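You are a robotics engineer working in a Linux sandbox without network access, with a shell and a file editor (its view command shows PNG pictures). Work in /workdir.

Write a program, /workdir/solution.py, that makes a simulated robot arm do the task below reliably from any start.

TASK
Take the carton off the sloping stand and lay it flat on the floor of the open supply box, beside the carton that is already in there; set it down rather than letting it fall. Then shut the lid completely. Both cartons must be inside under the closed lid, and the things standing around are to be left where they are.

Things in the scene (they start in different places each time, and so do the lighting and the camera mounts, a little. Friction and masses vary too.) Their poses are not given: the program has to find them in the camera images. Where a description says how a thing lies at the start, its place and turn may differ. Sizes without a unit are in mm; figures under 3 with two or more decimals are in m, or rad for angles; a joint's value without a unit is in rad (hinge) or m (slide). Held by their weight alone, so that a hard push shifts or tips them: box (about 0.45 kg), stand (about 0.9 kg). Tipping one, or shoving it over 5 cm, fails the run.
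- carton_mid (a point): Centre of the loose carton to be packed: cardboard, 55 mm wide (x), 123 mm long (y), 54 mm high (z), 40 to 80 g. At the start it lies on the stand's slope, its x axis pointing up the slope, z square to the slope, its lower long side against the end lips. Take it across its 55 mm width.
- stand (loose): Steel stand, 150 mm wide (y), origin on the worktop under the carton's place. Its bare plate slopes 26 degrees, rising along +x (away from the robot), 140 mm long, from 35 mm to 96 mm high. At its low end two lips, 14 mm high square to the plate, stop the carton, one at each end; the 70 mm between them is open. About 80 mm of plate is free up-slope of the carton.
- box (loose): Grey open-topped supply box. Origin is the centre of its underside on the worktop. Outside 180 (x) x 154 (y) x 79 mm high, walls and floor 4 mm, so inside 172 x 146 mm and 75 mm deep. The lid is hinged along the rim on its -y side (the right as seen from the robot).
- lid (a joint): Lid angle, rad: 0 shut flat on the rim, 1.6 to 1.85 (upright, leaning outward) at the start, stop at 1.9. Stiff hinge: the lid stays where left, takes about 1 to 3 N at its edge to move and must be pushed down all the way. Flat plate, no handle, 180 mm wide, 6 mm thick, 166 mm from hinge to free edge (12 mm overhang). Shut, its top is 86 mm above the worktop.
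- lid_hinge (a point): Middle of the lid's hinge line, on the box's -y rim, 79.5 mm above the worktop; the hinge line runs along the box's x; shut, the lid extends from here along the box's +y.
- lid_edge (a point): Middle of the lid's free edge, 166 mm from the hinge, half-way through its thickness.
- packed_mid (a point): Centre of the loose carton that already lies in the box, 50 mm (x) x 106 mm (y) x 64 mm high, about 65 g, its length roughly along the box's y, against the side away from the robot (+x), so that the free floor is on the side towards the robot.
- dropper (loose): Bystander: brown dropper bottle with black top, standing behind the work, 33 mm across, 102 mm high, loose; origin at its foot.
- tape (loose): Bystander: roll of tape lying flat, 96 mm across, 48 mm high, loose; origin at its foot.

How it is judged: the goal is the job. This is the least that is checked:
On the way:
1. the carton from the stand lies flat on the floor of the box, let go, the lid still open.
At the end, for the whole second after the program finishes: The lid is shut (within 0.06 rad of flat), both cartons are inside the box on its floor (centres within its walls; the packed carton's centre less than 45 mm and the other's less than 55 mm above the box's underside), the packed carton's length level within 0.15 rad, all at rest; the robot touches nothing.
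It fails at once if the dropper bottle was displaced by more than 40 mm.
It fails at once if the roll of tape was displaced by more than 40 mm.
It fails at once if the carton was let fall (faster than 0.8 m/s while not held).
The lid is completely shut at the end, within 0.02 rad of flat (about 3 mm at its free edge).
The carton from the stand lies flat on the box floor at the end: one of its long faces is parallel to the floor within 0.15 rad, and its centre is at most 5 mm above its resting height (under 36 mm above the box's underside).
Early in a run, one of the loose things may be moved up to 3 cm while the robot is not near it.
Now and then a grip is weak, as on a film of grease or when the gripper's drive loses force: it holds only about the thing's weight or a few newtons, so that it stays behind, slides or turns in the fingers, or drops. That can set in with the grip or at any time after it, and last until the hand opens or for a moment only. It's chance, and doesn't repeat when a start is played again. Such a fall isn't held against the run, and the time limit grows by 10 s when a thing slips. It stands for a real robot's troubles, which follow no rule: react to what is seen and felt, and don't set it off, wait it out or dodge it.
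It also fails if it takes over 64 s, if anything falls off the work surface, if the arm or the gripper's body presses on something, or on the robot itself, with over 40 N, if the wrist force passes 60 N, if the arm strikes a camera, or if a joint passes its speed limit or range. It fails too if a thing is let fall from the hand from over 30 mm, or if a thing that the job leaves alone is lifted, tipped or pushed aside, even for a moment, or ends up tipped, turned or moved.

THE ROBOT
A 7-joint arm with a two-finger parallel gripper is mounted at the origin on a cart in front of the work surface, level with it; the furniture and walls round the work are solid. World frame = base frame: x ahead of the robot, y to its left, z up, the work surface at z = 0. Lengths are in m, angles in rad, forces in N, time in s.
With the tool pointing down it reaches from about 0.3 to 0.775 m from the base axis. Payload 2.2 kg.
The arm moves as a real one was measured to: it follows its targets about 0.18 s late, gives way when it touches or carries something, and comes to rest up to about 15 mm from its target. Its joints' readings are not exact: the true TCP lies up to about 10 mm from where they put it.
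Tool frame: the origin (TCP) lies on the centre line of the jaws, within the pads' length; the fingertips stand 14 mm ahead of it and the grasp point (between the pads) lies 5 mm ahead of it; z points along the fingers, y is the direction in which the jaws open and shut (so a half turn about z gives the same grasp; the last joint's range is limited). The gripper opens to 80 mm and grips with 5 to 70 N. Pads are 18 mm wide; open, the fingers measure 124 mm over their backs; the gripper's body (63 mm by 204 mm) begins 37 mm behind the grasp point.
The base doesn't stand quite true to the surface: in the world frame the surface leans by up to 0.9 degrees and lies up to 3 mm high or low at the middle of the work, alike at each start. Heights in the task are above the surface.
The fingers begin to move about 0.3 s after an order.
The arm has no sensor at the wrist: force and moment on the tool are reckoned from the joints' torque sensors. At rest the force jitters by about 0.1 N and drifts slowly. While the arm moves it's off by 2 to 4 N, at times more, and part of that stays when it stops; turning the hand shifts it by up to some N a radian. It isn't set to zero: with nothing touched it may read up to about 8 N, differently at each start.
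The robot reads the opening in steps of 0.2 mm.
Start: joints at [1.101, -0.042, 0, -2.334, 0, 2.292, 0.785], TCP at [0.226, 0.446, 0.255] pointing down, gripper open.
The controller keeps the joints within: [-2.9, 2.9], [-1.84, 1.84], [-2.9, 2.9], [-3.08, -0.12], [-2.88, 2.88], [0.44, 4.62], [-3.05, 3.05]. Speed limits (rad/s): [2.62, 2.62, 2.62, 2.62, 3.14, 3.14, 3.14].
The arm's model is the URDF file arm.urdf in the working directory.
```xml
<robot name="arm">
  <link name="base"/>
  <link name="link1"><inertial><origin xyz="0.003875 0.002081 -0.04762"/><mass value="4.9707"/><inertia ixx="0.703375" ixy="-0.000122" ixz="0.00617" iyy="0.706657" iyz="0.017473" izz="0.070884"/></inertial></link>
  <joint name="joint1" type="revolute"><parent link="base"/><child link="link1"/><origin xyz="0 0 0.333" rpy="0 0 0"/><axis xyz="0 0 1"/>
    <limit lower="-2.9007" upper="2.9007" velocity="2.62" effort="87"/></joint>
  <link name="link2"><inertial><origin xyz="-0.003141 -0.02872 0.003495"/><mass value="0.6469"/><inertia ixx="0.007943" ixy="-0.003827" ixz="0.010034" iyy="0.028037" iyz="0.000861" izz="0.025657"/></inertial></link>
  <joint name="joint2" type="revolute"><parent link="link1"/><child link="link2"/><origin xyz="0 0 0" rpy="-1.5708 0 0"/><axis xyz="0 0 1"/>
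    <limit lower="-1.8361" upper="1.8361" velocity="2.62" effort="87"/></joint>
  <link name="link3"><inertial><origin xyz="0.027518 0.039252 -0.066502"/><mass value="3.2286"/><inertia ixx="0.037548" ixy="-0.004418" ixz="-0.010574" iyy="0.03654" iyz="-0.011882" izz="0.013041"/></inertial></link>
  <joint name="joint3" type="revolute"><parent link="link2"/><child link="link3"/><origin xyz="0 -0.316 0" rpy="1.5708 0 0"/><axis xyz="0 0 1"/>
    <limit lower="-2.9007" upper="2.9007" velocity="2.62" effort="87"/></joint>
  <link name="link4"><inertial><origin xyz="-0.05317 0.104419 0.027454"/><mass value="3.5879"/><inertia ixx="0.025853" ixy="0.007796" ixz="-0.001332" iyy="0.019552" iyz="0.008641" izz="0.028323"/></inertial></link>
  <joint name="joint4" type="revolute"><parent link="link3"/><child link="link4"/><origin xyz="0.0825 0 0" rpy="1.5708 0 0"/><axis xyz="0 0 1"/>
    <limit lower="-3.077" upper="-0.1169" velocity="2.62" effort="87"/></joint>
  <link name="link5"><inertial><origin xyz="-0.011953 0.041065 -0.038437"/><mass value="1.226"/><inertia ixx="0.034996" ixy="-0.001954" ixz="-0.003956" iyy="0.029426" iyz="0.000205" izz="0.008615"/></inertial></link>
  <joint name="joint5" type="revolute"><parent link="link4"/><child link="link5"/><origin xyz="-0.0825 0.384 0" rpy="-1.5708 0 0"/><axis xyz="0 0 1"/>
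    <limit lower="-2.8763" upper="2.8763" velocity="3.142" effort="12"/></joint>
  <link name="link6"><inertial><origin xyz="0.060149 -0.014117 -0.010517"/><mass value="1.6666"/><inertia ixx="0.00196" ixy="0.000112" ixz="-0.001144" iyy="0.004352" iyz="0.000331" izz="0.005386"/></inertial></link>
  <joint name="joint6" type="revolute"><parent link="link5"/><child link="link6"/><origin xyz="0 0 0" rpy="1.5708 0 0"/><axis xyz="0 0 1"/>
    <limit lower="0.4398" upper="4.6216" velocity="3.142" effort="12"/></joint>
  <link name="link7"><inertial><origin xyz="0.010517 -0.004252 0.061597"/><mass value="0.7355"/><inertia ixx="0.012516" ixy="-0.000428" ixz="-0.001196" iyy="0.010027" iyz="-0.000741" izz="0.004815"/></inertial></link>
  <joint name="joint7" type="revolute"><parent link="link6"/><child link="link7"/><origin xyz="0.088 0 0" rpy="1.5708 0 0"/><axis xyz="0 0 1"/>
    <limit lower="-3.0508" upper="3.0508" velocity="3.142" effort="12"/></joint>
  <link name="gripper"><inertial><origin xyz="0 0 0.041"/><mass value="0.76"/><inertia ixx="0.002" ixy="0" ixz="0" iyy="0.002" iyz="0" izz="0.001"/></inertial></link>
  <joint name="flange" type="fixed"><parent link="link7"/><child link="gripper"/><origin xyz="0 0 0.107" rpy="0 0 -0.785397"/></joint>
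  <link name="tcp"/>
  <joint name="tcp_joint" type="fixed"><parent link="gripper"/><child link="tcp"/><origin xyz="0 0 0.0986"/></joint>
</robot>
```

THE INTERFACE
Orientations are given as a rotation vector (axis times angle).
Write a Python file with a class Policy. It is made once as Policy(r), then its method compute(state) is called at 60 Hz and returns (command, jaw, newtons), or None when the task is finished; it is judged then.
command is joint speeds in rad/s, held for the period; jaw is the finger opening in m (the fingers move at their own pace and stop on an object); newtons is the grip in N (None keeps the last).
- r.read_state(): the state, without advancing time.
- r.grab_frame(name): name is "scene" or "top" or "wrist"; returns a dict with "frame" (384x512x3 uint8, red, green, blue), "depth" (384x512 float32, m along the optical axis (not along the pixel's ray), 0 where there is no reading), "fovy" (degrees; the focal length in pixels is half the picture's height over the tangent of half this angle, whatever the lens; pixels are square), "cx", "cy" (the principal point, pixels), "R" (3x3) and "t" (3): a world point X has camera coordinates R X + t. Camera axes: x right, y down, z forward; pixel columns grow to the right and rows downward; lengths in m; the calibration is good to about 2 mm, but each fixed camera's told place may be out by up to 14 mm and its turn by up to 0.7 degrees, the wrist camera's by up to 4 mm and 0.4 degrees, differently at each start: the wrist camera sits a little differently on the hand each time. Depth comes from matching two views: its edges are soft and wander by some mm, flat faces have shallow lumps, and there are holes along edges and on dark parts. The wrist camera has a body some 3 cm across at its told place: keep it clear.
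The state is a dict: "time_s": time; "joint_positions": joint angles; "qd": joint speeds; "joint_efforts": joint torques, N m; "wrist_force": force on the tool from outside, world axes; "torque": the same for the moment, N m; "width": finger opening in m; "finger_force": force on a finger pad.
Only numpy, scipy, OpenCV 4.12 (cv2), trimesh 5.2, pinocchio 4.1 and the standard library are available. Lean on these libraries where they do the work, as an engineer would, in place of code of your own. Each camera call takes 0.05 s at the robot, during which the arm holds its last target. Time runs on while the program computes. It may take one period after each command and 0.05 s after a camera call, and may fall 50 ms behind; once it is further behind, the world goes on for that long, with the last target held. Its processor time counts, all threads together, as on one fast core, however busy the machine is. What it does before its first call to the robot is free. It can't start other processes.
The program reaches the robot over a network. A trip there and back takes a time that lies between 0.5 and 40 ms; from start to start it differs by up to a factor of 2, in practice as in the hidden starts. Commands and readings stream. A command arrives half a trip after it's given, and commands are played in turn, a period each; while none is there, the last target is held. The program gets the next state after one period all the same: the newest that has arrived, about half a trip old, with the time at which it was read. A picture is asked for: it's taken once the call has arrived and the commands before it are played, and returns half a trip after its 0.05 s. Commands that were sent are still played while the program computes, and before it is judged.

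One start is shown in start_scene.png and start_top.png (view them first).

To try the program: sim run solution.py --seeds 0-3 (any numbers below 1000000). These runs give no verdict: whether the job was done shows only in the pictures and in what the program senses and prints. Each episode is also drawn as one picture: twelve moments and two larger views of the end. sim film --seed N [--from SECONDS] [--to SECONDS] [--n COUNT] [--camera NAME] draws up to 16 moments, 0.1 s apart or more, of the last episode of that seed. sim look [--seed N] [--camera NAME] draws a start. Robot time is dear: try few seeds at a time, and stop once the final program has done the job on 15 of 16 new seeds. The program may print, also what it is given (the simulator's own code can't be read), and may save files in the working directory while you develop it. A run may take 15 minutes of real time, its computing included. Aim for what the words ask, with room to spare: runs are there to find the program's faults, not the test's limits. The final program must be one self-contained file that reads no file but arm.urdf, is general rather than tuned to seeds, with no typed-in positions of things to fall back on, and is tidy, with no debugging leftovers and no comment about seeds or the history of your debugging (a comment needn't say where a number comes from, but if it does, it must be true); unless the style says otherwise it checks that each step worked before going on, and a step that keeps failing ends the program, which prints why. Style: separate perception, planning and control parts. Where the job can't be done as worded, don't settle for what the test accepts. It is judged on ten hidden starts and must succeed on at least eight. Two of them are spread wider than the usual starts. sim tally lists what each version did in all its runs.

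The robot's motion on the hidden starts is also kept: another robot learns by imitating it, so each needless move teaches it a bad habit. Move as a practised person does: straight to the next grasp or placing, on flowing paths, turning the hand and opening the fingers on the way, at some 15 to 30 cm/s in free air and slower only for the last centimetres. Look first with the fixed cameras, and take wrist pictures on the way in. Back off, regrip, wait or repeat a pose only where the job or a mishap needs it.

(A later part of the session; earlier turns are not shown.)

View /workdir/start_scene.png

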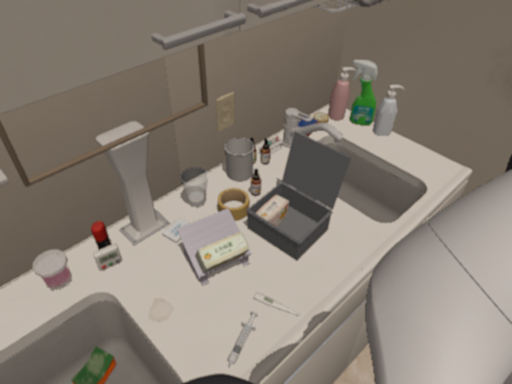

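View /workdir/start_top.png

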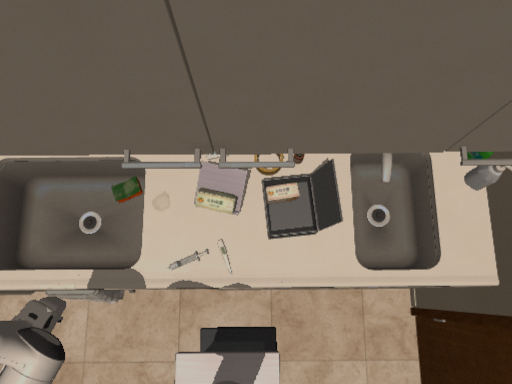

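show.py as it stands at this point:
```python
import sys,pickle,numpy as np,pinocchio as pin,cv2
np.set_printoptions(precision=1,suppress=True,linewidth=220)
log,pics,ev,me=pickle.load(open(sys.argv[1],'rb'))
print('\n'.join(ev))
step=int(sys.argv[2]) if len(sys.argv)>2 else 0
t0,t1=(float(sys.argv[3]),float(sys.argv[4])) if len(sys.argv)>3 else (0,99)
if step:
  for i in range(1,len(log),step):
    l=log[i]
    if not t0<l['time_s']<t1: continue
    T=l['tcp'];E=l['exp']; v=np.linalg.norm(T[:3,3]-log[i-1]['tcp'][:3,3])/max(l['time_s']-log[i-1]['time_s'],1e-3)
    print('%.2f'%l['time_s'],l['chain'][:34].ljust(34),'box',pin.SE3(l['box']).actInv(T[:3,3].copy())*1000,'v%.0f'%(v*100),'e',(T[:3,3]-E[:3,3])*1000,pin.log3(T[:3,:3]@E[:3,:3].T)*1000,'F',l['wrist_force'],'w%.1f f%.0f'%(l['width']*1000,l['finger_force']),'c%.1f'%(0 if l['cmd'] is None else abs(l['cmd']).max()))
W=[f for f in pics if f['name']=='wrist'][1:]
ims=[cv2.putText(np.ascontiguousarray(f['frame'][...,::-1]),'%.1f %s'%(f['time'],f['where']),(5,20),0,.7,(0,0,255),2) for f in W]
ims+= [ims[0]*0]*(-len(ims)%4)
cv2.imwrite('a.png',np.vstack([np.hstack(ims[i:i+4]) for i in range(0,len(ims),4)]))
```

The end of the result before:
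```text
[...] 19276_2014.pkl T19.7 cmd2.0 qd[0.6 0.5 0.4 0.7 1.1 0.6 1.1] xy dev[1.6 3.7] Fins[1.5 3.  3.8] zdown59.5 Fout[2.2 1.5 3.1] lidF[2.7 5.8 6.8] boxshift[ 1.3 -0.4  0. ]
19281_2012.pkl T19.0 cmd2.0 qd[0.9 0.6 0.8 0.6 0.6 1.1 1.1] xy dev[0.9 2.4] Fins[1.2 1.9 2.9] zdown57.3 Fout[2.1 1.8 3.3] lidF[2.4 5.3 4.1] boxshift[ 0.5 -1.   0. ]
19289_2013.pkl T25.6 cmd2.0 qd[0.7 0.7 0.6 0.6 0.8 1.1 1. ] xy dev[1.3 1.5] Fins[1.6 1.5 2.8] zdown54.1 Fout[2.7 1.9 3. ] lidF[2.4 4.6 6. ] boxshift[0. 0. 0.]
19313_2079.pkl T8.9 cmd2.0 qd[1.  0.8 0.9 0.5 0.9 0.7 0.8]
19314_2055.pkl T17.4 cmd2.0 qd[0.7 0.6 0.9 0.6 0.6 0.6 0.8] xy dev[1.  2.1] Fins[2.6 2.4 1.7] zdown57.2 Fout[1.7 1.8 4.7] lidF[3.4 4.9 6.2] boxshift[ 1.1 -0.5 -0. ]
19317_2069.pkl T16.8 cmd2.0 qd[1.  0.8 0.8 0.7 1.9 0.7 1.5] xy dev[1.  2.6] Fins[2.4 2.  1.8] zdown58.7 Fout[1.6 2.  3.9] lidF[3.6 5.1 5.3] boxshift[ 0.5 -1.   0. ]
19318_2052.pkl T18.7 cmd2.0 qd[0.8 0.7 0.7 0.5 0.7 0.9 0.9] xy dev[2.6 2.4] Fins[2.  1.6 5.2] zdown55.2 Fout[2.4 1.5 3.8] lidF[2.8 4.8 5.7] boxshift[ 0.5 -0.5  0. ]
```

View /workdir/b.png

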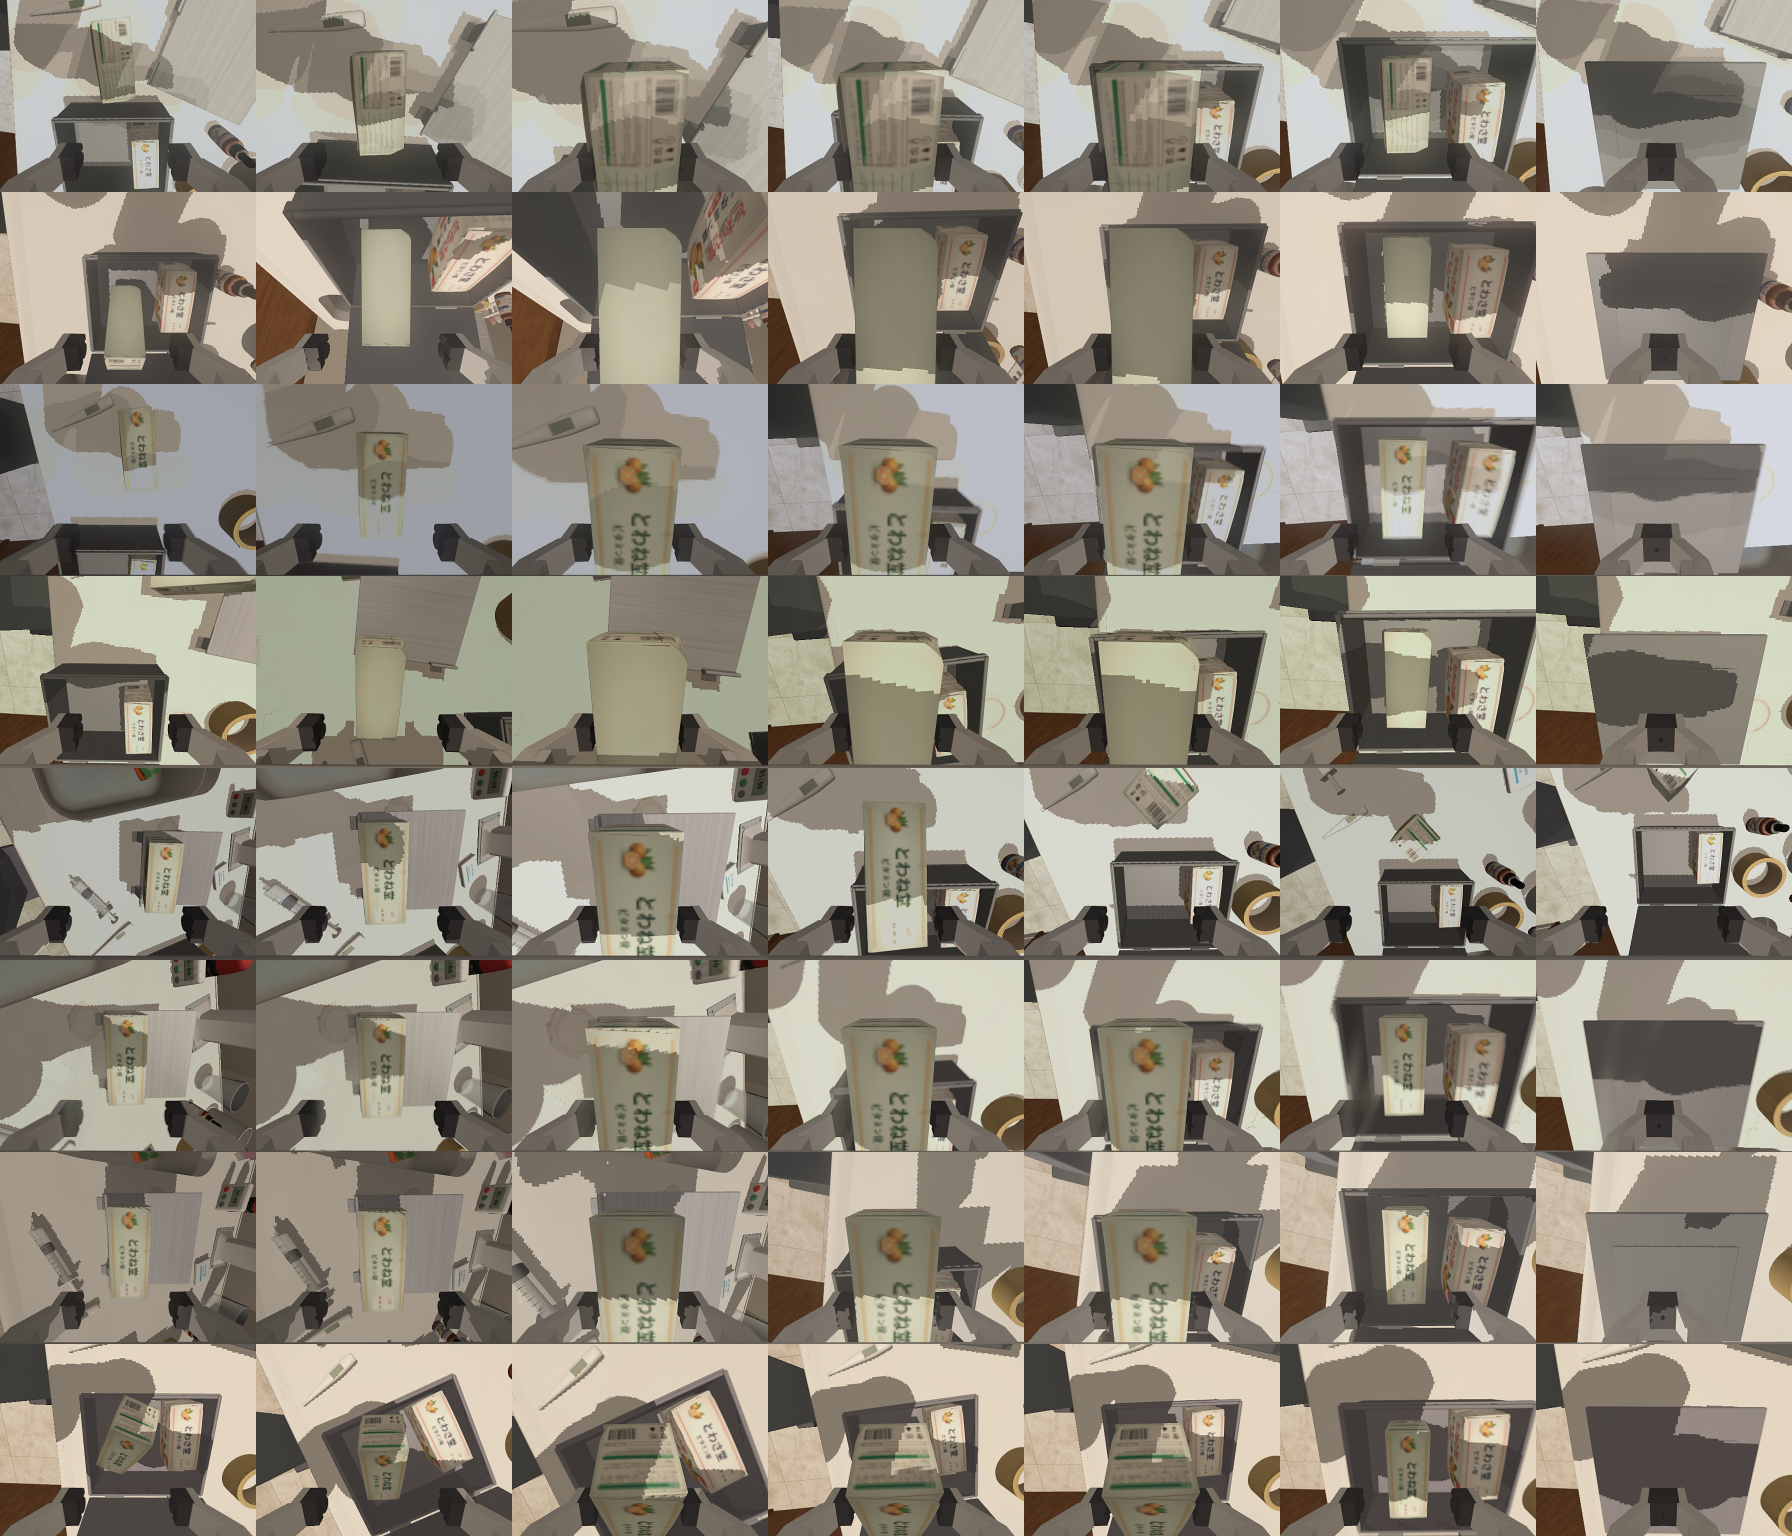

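```bash
cd /workdir; python show.py d/r_19289_2013.pkl 6 5.5 10 | cut -c1-250
```

View /workdir/a.png

```bash
cd /workdir; cp a.png a17.png; python show.py d/r_19275_2011.pkl 4 11.5 13.3 | cut -c1-250; sim tally
```

```text
0.00 survey cpu225 tcp[226.5 446.1 255.5] C[638.9 -35.   74. ][   0.  -453.8 -120. ] B[ 466.9 -218.7   -0. ][ 0.   0.  59.5] P[ 49. -17.  36.][-0.  -0.  52.9] lid1.613 HNone
2.33 approach cpu33 tcp[536.1  31.1 207.8] C[637.8 -51.1  83.8][  12.9 -511.  -101.4] B[ 466.1 -226.7    9.8][ 0.   0.  59.5] P[ 49. -17.  36.][-0.  -0.  52.9] lid1.613 HNone
2.88 pick cpu39 tcp[590.3 -40.1 173.1] C[637.3 -53.   84. ][   0.1 -514.5  -89.7] B[ 466.1 -226.7    9.8][ 0.   0.  59.5] P[ 49. -17.  36.][-0.  -0.  52.9] lid1.613 HNone
5.93 search cpu27 tcp[577.9 -47.5 187.2] C[637.7 -54.1  84.3][  -2.9 -512.4  -85.9] B[ 466.1 -226.7    9.8][ 0.   0.  59.5] P[ 49. -17.  36.][-0.  -0.  52.9] lid1.613 HNone
6.47 pick cpu23 tcp[590.  -49.  171.9] C[637.1 -53.7  83.9][   3.7 -512.9 -100.3] B[ 466.1 -226.7    9.8][ 0.   0.  59.5] P[ 49. -17.  36.][-0.  -0.  52.9] lid1.613 HNone
8.07 check_hold cpu17 tcp[618.5 -52.4 130.4] C[637.1 -53.7  83.9][   3.7 -512.9 -100.3] B[ 466.1 -226.7    9.8][ 0.   0.  59.5] P[ 49. -17.  36.][-0.  -0.  52.9] lid1.613 H[ 0.8  0.  23.3][3139.2   -0.  1570.8]
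10.53 search cpu62 tcp[ 489.6 -147.4  207. ] C[589.5  -7.7  77.2][-515.1   39.1 1572.2] B[ 464.4 -233.4    8.3][-17.4 -12.7  49.1] P[ 49. -17.  36.][-0.  -0.  52.9] lid1.613 HNone
13.31 pick cpu34 tcp[542.5  -5.1 156.2] C[579.7  -4.3  63.3][-563.5   12.3 1571.4] B[ 464.4 -233.4    8.3][-17.4 -12.7  49.1] P[ 49. -17.  36.][-0.  -0.  52.9] lid1.613 HNone
15.03 check_hold cpu15 tcp[558.4  -3.8 108.6] C[579.7  -4.3  63.3][-563.5   12.3 1571.4] B[ 464.4 -233.4    8.3][-17.4 -12.7  49.1] P[ 49. -17.  36.][-0.  -0.  52.9] lid1.613 H[-1.6  0.  22.7][-3137.1    -0.   1570.8]
18.26 carry cpu24 tcp[ 440.3 -171.5  165.8] C[579.7  -4.3  63.3][-563.5   12.3 1571.4] B[ 464.  -232.2    9.6][-19.1 -11.7  44.2] P[ 49. -17.  36.][-0.  -0.  52.9] lid1.613 H[-1.6  0.  22.7][-3136.9    -0.   1570.8]
18.87 carry cpu29 tcp[ 430.2 -208.6  166.1] C[579.7  -4.3  63.3][-563.5   12.3 1571.4] B[ 463.7 -232.5    9.2][-21.7 -10.3  42.3] P[ 50. -17.  36.][-0.  -0.  18.5] lid1.613 H[-1.6  0.  22.7][-3136.6    -0.   1570.8]
21.50 withdraw cpu28 tcp[ 431.6 -230.1  148.5] C[ 435.1 -234.    39.2][-19.4 -13.   25.8] B[ 463.6 -234.1    8.8][-21.  -11.   49.8] P[ 50. -17.  36.][-0.  -0.  18.5] lid1.613 HNone
25.57 shut_lid cpu14 tcp[ 448.8 -199.   164. ] C[ 435.1 -234.    39.2][-19.4 -13.   25.8] B[ 463.6 -234.1    8.8][-21.  -11.   49.8] P[ 50. -17.  36.][-0.  -0.  18.5] lid-0.001 HNone
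5.55 pack/search/wait                   box [123.6 172.1 181.6] v7 e [-3.7  0.7  5.7] [ 0.3 -4.7 -0.1] F [ 0.7 -0.5 -0.8] w21.9 f0 c0.7
5.65 pack/search/wait                   box [120.8 172.5 180. ] v3 e [-3.1  0.6  1.2] [ 0.6 -0.1 -0.1] F [ 2.4 -0.7 -1. ] w32.0 f0 c0.1
5.75 pack/search/wait                   box [120.8 172.5 177.6] v2 e [-1.7  0.4 -2.2] [ 0.9  3.6 -0.2] F [ 1.7  0.  -0.5] w42.0 f0 c0.2
5.85 pack/search/wait                   box [121.8 172.4 177. ] v1 e [-0.3  0.2 -3.2] [ 0.8  3.8 -0.2] F [ 1.7  0.6 -0.8] w51.9 f0 c0.2
6.02 pack/pick/move/wait                box [122.2 172.3 177.5] v0 e [ 0.3  0.2 -2.9] [ 0.7  2.8 -0.2] F [ 1.6  0.6 -0.6] w68.5 f0 c0.0
6.12 pack/pick/move/wait                box [122.3 172.3 177.6] v0 e [ 0.4  0.2 -2.8] [ 0.7  2.6 -0.2] F [ 1.5  0.7 -0.6] w77.6 f0 c0.9
6.22 pack/pick/move/wait                box [122.3 172.3 177.6] v0 e [-0.1  0.3 -2. ] [ 0.8  2.5 -0.3] F [ 1.1  0.7 -0.3] w79.8 f0 c0.7
6.32 pack/pick/move/wait                box [124.3 172.  175.2] v6 e [-0.7  0.5 -0.1] [ 1.   3.8 -0.1] F [0.3 1.1 0.9] w80.0 f0 c0.4
6.42 pack/pick/move/wait                box [130.4 170.9 167.4] v12 e [0.3 0.5 0.5] [0.6 5.1 0.9] F [ 1.2 -0.1  0.2] w80.0 f0 c0.3
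6.58 pack/pick/move/wait                box [141.9 168.7 149.1] v14 e [ 3.1  0.1 -2.6] [ 0.7  3.3 -0. ] F [ 2.1  0.2 -0.8] w80.0 f0 c0.5
6.67 pack/pick/move/wait                box [146.7 168.  138.5] v10 e [ 3.   0.2 -4.6] [ 0.6  3.1 -0.1] F [ 2.1  0.2 -1.1] w80.0 f0 c0.3
6.78 pack/pick/move/wait                box [150.2 167.4 129.9] v9 e [ 1.7  0.3 -4.4] [0.2 3.  0.4] F [ 0.9  0.1 -0.7] w80.0 f0 c0.4
6.88 pack/pick/move/wait                box [154.8 166.5 122.3] v9 e [ 0.9  0.1 -2.3] [ 0.2  2.1 -0.5] F [ 1.5  0.1 -0.5] w80.0 f0 c0.3
6.97 pack/pick/close_fingers/wait       box [160.1 164.9 114.6] v10 e [ 0.9 -0.8  0. ] [ 1.2  0.7 -4.3] F [ 2.1 -0.  -2.2] w80.0 f0 c0.2
7.08 pack/pick/close_fingers/wait       box [165.  163.8 106.6] v9 e [ 1.1 -1.2  1. ] [ 0.8  0.1 -4.8] F [ 2.8 -0.5 -1.3] w80.0 f0 c0.2
7.17 pack/pick/close_fingers/wait       box [167.9 163.4 100. ] v6 e [ 0.7 -1.3  0.7] [-0.4  0.5 -2.8] F [ 2.5 -0.5 -1.2] w80.0 f0 c0.0
7.28 pack/pick/close_fingers/wait       box [168.7 163.2  96. ] v3 e [-0.3 -1.2  0.3] [-1.   1.  -1.8] F [ 2.1 -0.  -1.5] w78.5 f0 c0.1
7.38 pack/pick/close_fingers/wait       box [168.5 163.3  94.7] v0 e [-1.3 -1.1  0.5] [-1.1  1.5 -1.4] F [ 2.1  0.  -1.4] w70.1 f0 c0.0
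7.47 pack/pick/close_fingers/wait       box [168.5 163.3  94.7] v0 e [-1.5 -1.1  1.1] [-1.2  1.4 -1.3] F [ 2.3 -0.2 -1.2] w60.1 f0 c0.0
7.58 pack/lift/move/wait                box [168.6 163.3  94.7] v0 e [-1.6 -1.1  1.3] [-1.2  1.4 -1.2] F [ 2.1 -0.1 -1.5] w55.0 f30 c0.0
7.67 pack/lift/move/wait                box [168.6 163.3  94.7] v0 e [-1.6 -1.1  1.3] [-1.2  1.4 -1.2] F [ 2.  -0.1 -1.7] w55.0 f30 c0.7
7.78 pack/lift/move/wait                box [168.6 163.3  94.9] v1 e [-1.  -1.2  0.4] [-1.3  1.2 -1.2] F [ 2.   0.  -2.4] w55.0 f30 c0.5
7.88 pack/lift/move/wait                box [168.2 163.4  97.6] v5 e [ 0.5 -1.3 -0.8] [-1.4 -1.4 -1.2] F [ 2.4  0.6 -3.5] w55.0 f30 c0.6
7.97 pack/check_hold/wait               box [165.6 163.9 106. ] v12 e [ 0.8 -1.1 -1.3] [-1.3 -5.2 -1.1] F [ 2.1  0.3 -3.9] w55.0 f30 c0.5
8.07 pack/carry/move/wait               box [162.5 165.  120.6] v17 e [-0.1 -0.4 -0.6] [-0.7 -4.8 -0.6] F [ 2.1  0.  -3. ] w55.0 f30 c0.6
8.23 pack/carry/move/wait               box [159.  165.9 148.9] v16 e [-0.1  1.7  3.6] [ 1.5 -4.8  0.2] F [ 2.4 -0.2 -0.9] w55.0 f30 c0.5
8.33 pack/carry/move/wait               box [154.8 164.4 159.8] v11 e [1.  3.5 6.3] [ 0.2 -7.5  4.7] F [ 3.8  0.9 -1.6] w55.0 f30 c0.6
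8.43 pack/carry/move/wait               box [143.7 157.2 162.6] v17 e [0.7 3.2 4.7] [-4.6 -3.4 12.2] F [ 2.8  1.6 -1.1] w55.0 f30 c0.6
8.53 pack/carry/move/wait               box [127.  146.1 160.1] v22 e [-1.1  1.5  0.5] [-7.6  5.4 16.8] F [ 2.5  1.1 -2. ] w55.0 f30 c0.7
8.63 pack/carry/move/wait               box [109.3 133.7 157.6] v22 e [-2.2 -0.2 -2.6] [-6.4  9.4 15.1] F [ 1.6  0.6 -1.8] w55.0 f30 c0.6
8.73 pack/carry/move/wait               box [ 92.3 121.5 157.2] v20 e [-1.7 -1.2 -3.1] [-4.4  7.7 10.4] F [ 2.5  1.6 -3.1] w55.2 f12 c0.6
8.83 pack/carry/move/wait               box [ 76.1 110.2 158.9] v20 e [-0.3 -1.2 -1.4] [-2.7  3.3  6.8] F [ 3.6  0.8 -1.5] w58.3 f0 c0.6
8.93 pack/carry/move/wait               box [ 59.5  99.5 160.8] v20 e [ 0.8 -0.5  0.6] [-1.3  0.4  4.8] F [ 2.4  0.1 -1.9] w58.8 f0 c0.6
9.03 pack/carry/move/wait               box [ 42.   89.2 161.5] v21 e [0.9 0.4 1.4] [0.2 0.2 3.7] F [ 2.9 -0.4 -1. ] w52.2 f0 c0.4
9.13                                    box [ 24.5  78.6 160.9] v20 e [0.2 0.4 0.8] [1.  2.1 2.8] F [2.4 0.7 0.4] w42.4 f0 c0.3
9.23                                    box [  9.5  68.8 159.7] v16 e [-0.7 -0.7 -0.3] [1.1 4.5 1.8] F [ 0.7  2.1 -0.3] w32.5 f0 c0.5
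9.33                                    box [  2.2  63.5 158.9] v3 e [-1.5 -2.3 -1.3] [0.9 7.2 1. ] F [ 0.9 -0.6 -0.3] w22.5 f0 c0.6
9.43 pack/search/move/wait              box [  5.9  65.8 159.3] v10 e [-1.6 -2.4 -1. ] [ 0.7  4.8 -3.7] F [-0.2 -0.8 -1.3] w12.6 f0 c0.1
9.53 pack/search/move/wait              box [ 17.   72.1 161.1] v13 e [ 1.6 -0.7  0.6] [ -0.6  -9.9 -13. ] F [ 0.8  0.5 -1.4] w2.9 f0 c0.3
9.63 pack/search/wait                   box [ 23.8  77.5 162.2] v5 e [3.3 1.7 1.1] [ -0.  -16.6 -14.4] F [ 1.2  0.  -1.8] w0.4 f0 c0.6
9.73 pack/search/wait                   box [ 23.4  78.2 163.5] v4 e [ 3.3  2.6 -0.4] [  0.3 -14.8  -8.9] F [ 1.6 -0.1 -3.2] w0.4 f0 c1.3
9.83 pack/search/wait                   box [ 17.2  75.3 168. ] v10 e [ 0.7  1.9 -2.4] [ 0.5 -6.7 -2.3] F [ 1.2 -0.8 -2.3] w0.4 f0 c1.3
9.93 pack/search/wait                   box [ 13.1  73.  176.3] v10 e [-3.1  0.2 -3.4] [ 3.9 11.3  3.1] F [-0.7 -0.4 -1.3] w2.0 f0 c0.7
```

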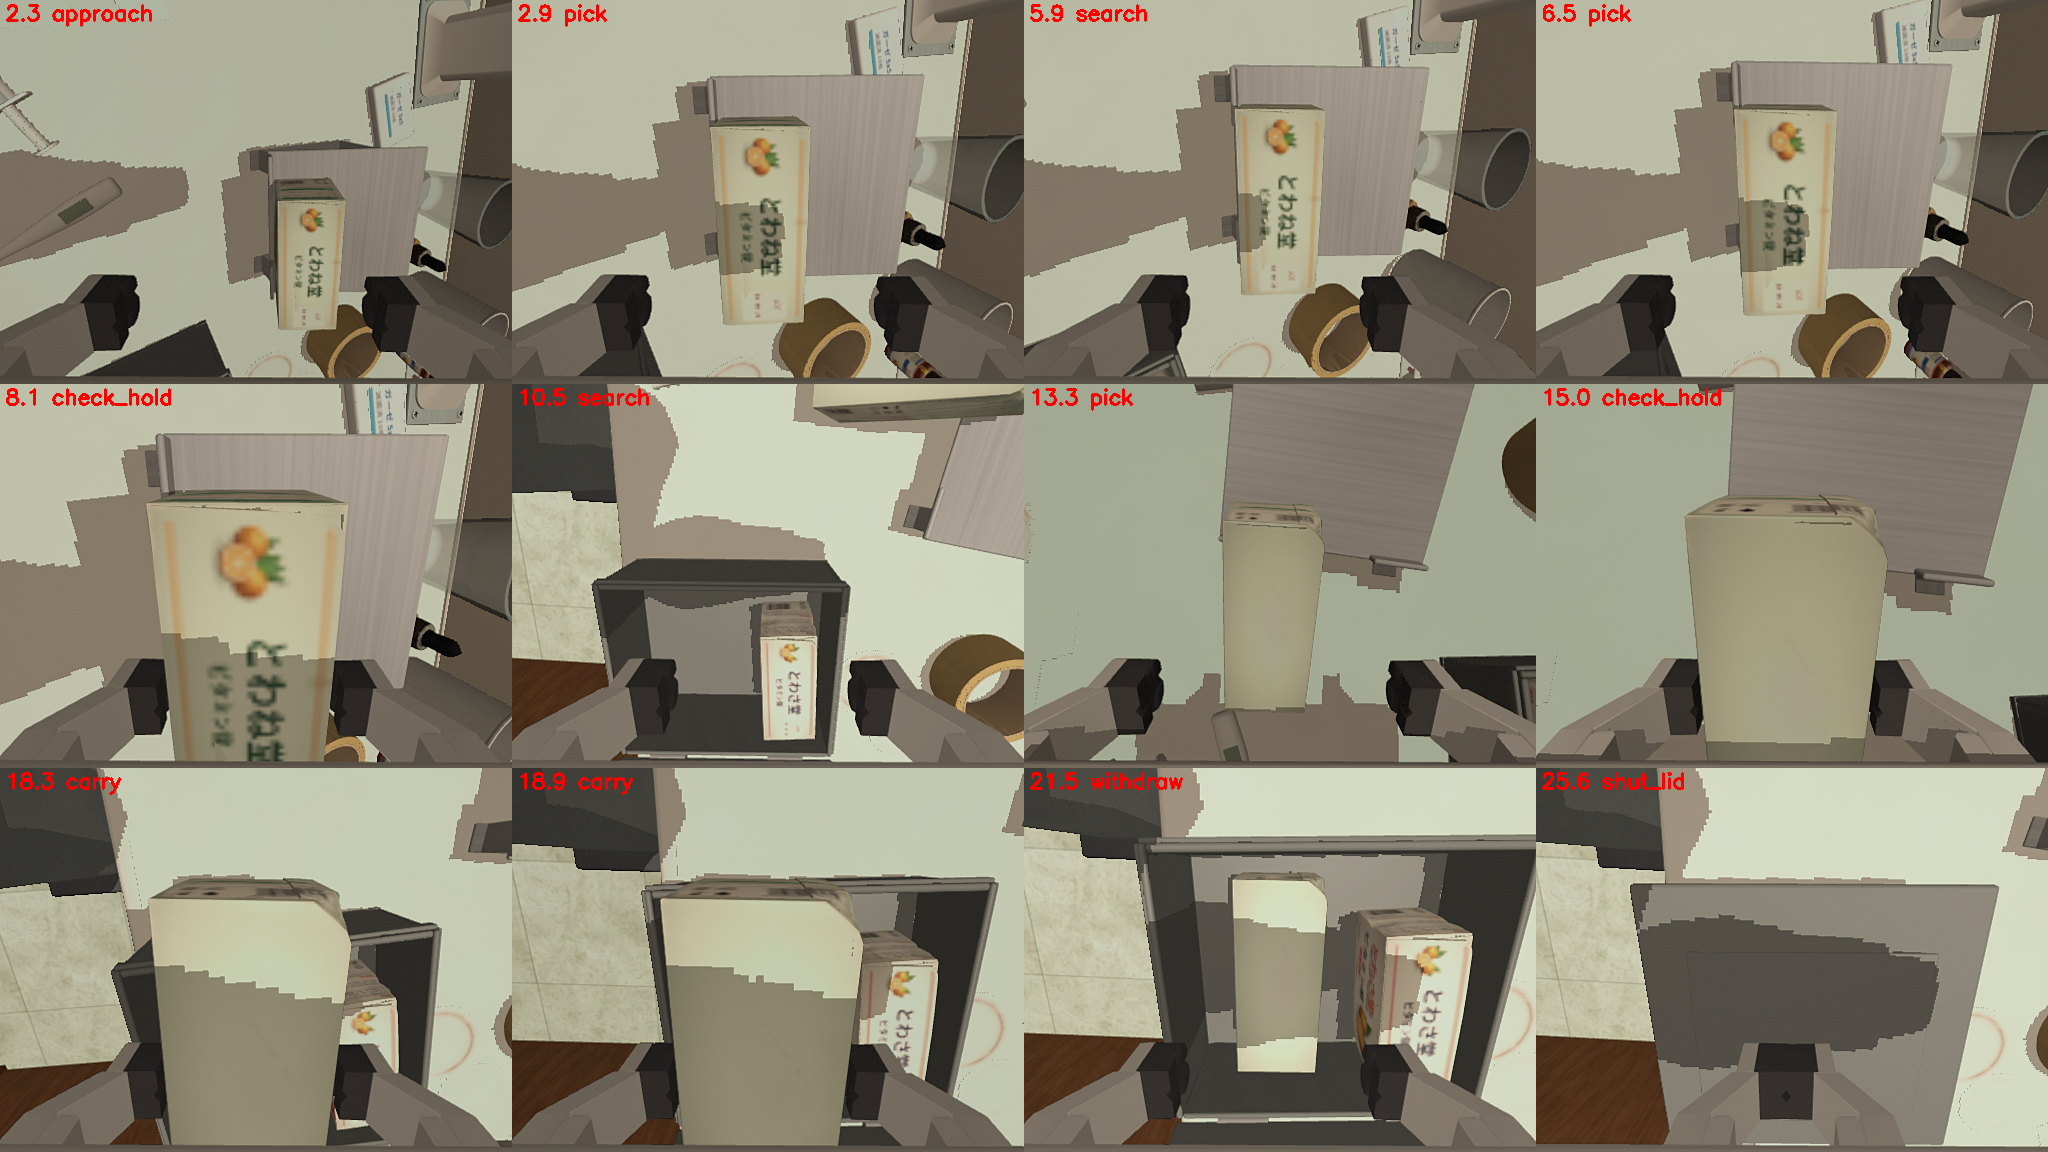

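```text
0.00 survey cpu282 tcp[226.5 446.1 255.5] C[627.4  -3.   74. ][   0.  -453.8 -180. ] B[ 562.7 -207.7    0. ][ -0.    0.  176.3] P[ 51.4 -12.2  36. ][ 0.   0.  86.9] lid1.851 HNone
2.25 approach cpu60 tcp[524.3  67.3 206. ] C[631.8  -6.3  83.8][  17.4 -508.6 -190.4] B[ 565.8 -209.4    9.8][ -0.    0.  176.3] P[ 51.4 -12.2  36. ][ 0.   0.  86.9] lid1.851 HNone
2.76 pick cpu45 tcp[583.    4.4 173.9] C[632.2  -8.2  84.1][   7.2 -510.1 -181. ] B[ 565.8 -209.4    9.8][ -0.    0.  176.3] P[ 51.4 -12.2  36. ][ 0.   0.  86.9] lid1.851 HNone
4.38 check_hold cpu22 tcp[613.7  -4.9 129. ] C[632.2  -8.2  84.1][   7.2 -510.1 -181. ] B[ 565.8 -209.4    9.8][ -0.    0.  176.3] P[ 51.4 -12.2  36. ][ 0.   0.  86.9] lid1.851 H[-1.3  0.  24.8][3136.9   -0.  1570.8]
6.70 search cpu50 tcp[ 567.8 -110.1  207.9] C[546.4 -66.1  34. ][-20.7 -13.2 242.3] B[ 568.5 -221.2   10.4][-19.6 -10.5 169.8] P[ 52. -20.  36.][ 0.   0.  10.5] lid1.851 HNone
7.54 pick cpu28 tcp[545.8 -68.9 134.7] C[544.4 -63.2  34.5][-20.3 -16.1 248.1] B[ 568.5 -221.2   10.4][-19.6 -10.5 169.8] P[ 52. -20.  36.][ 0.   0.  10.5] lid1.851 HNone
9.28 check_hold cpu65 tcp[545.4 -64.5  98.7] C[544.4 -63.2  34.5][-20.3 -16.1 248.1] B[ 568.5 -221.2   10.4][-19.6 -10.5 169.8] P[ 52. -20.  36.][ 0.   0.  10.5] lid1.851 H[-1.   0.  23.1][3112.9   -0.  1570.8]
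10.22 carry cpu28 tcp[ 535.3 -137.8  169.7] C[544.4 -63.2  34.5][-20.3 -16.1 248.1] B[ 567.4 -220.8   10.5][-19.8 -10.4 167.8] P[ 52. -20.  36.][ 0.   0.  10.5] lid1.851 H[-1.   0.  23.2][3113.    -0.  1570.8]
10.81 carry cpu33 tcp[ 533.9 -198.4  166.1] C[544.4 -63.2  34.5][-20.3 -16.1 248.1] B[ 566.8 -221.4    9.8][-22.   -8.4 170.2] P[ 50.8 -13.9  36. ][ 0.   0.  28.5] lid1.851 H[-1.   0.  23.2][3112.9   -0.  1570.8]
13.56 withdraw cpu42 tcp[ 535.6 -224.1  147.7] C[ 538.2 -225.3   39.6][-25.3 -13.8 164.7] B[ 567.  -222.3    9.4][-23.1  -8.1 173. ] P[ 50.8 -13.9  36. ][ 0.   0.  28.5] lid1.851 HNone
18.33 shut_lid cpu14 tcp[ 549.  -190.   164.3] C[ 538.2 -225.3   39.6][-25.3 -13.8 164.7] B[ 567.  -222.3    9.4][-23.1  -8.1 173. ] P[ 50.8 -13.9  36. ][ 0.   0.  28.5] lid-0.005 HNone
11.54 pack/set_down/press/move/wait      box [-29.8   1.9 104.7] v13 e [-0.7  0.8 -0.3] [0.8 1.3 1. ] F [2.7 0.9 2.2] w53.7 f30 c0.3
11.61 pack/set_down/press/move/wait      box [-30.4   1.8  96. ] v13 e [-1.2  0.7 -1.2] [1.1 2.3 0.5] F [2.4 1.1 1.1] w53.7 f30 c0.2
11.68 pack/set_down/press/move/wait      box [-30.5   1.6  87.5] v12 e [-1.3  0.4 -1.7] [1.  2.5 0.2] F [ 2.1 -0.1  1. ] w53.7 f30 c0.1
11.74 pack/set_down/press/move/wait      box [-30.3   1.3  79.7] v11 e [-1.   0.2 -1.9] [0.7 2.  0.2] F [2.6 0.2 0.7] w53.7 f30 c0.1
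11.81 pack/set_down/press/move/wait      box [-29.9   1.1  73. ] v9 e [-0.5  0.  -1.8] [0.1 1.1 0.4] F [ 3.1 -0.3  0.6] w53.7 f30 c0.1
11.88 pack/set_down/press/move/wait      box [-29.5   1.1  67.9] v7 e [-0.1  0.1 -1.4] [-0.2  0.2  1. ] F [ 3.1 -0.3  0.4] w53.7 f30 c0.1
11.94 pack/set_down/press/move/wait      box [-29.4   1.2  64.3] v5 e [-0.1  0.2 -0.7] [-0.1 -0.3  1.3] F [2.9 0.5 0.4] w53.7 f30 c0.1
12.01 pack/set_down/press/move/wait      box [-29.6   1.4  61.8] v3 e [-0.3  0.4  0.1] [ 0.2 -0.3  1.3] F [2.4 0.3 1. ] w53.7 f30 c0.1
12.07 pack/set_down/press/wait           box [-29.9   1.7  59.9] v3 e [-0.5  0.6  0.8] [ 0.5 -0.   1.4] F [1.8 0.5 1.9] w53.7 f30 c0.1
12.14 pack/set_down/press/wait           box [-30.1   1.8  58.1] v3 e [-0.8  0.8  1.3] [0.6 0.2 1.6] F [2.2 0.9 1.8] w53.7 f30 c0.1
12.21 pack/set_down/press/wait           box [-30.3   1.9  56.2] v3 e [-1.   0.8  1.6] [0.3 0.4 1.6] F [2.  1.2 2.1] w53.7 f30 c0.0
12.28 pack/set_down/press/wait           box [-30.3   1.8  54.2] v3 e [-1.   0.6  1.5] [-0.2  0.5  1.4] F [1.9 1.1 2.1] w53.7 f30 c0.1
12.34 pack/set_down/press/wait           box [-30.    1.5  53.8] v1 e [-0.6  0.4  2.7] [-0.8 -0.6  1.4] F [1.8 0.9 2.1] w53.7 f30 c0.1
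12.41 pack/set_down/press/wait           box [-29.7   1.3  53.7] v0 e [-0.4  0.3  3.6] [-1.  -1.2  1.4] F [0.3 1.8 5.2] w53.7 f30 c0.0
12.47 pack/set_down/let_go/wait          box [-29.7   1.3  53.7] v0 e [-0.4  0.3  4.3] [-1.  -1.2  1.3] F [0.6 1.6 4.6] w53.7 f30 c0.0
12.54 pack/set_down/let_go/wait          box [-29.8   1.3  53.7] v0 e [-0.4  0.3  4.6] [-1.  -1.2  1.3] F [0.5 1.9 5.2] w53.7 f30 c0.2
12.61 pack/set_down/let_go/wait          box [-29.8   1.3  53.7] v0 e [-0.4  0.3  4.6] [-0.9 -1.1  1.3] F [0.4 1.8 5.1] w53.7 f30 c0.3
12.68 pack/set_down/let_go/wait          box [-29.7   1.3  53.7] v0 e [-0.3  0.3  4. ] [-0.7 -1.   1.1] F [0.4 1.5 5. ] w53.7 f30 c0.1
12.74 pack/set_down/let_go/wait          box [-29.7   1.3  53.7] v0 e [-0.2  0.2  3. ] [-0.3 -0.9  0.7] F [0.6 1.3 4.5] w53.9 f10 c0.1
12.81 pack/withdraw/move/wait            box [-29.7   1.3  53.7] v0 e [-0.2  0.1  1.9] [ 0.2 -0.7  0.3] F [1.6 1.  2.2] w57.7 f0 c0.1
12.88 pack/withdraw/move/wait            box [-29.7   1.3  53.7] v0 e [-0.1  0.1  1.1] [ 0.4 -0.5  0. ] F [1.5 1.2 2.1] w59.9 f0 c0.2
12.94 pack/withdraw/move/wait            box [-29.7   1.3  53.7] v0 e [-0.   0.   0.5] [ 0.5 -0.4 -0.1] F [1.6 1.1 2.1] w60.6 f0 c0.4
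13.01 pack/withdraw/move/wait            box [-29.7   1.3  53.8] v0 e [ 0.  -0.  -0.2] [ 0.5 -0.5 -0.1] F [1.7 1.3 1.8] w60.8 f0 c0.4
13.07 pack/withdraw/move/wait            box [-29.3   1.1  54.7] v3 e [ 0.5 -0.1 -1. ] [-0.  -2.1  0. ] F [1.6 0.9 0.8] w60.8 f0 c0.4
13.14 pack/withdraw/move/wait            box [-28.2   0.7  57.8] v6 e [ 1.6 -0.4 -1.4] [-1.1 -6.4  0.3] F [2.4 0.6 0.3] w60.8 f0 c0.5
13.21 pack/withdraw/move/wait            box [-27.5   0.3  63.3] v10 e [ 2.3 -0.6 -1.4] [-1.6 -9.6  0.3] F [2.6 0.3 0.3] w60.8 f0 c0.6
13.28 pack/withdraw/move/wait            box [-27.5   0.1  71.5] v14 e [ 2.3 -0.8 -1.1] [ -1.6 -10.5   0. ] F [ 3.3  0.1 -0.1] w60.8 f0 c0.6
version 1, probe.py: 6 runs, on seeds 0-5; peak wrist force 0 N, highest fall 0 mm, largest shift of a thing to be left alone 0 mm
version 2, probe2.py: 3 runs, on seeds 0-2; peak wrist force 2 N, highest fall 0 mm, largest shift of a thing to be left alone 0 mm
version 3, dbg.py: 1 runs, on seeds 0; peak wrist force 13 N, highest fall 0 mm, largest shift of a thing to be left alone 0 mm
version 4, dbg.py: 6 runs, on seeds 1-6; peak wrist force 14 N, highest fall 0 mm, largest shift of a thing to be left alone 0 mm
version 5, dbg.py: 8 runs, on seeds 6-13; peak wrist force 13 N, highest fall 0 mm, largest shift of a thing to be left alone 0 mm
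version 6, dbg.py: 1 runs, on seeds 10; peak wrist force 13 N, highest fall 17 mm, largest shift of a thing to be left alone 0 mm
version 7, dbg.py: 8 runs, on seeds 14-21; peak wrist force 13 N, highest fall 78 mm, largest shift of a thing to be left alone 0 mm
The program as it stands hasn't run.
```

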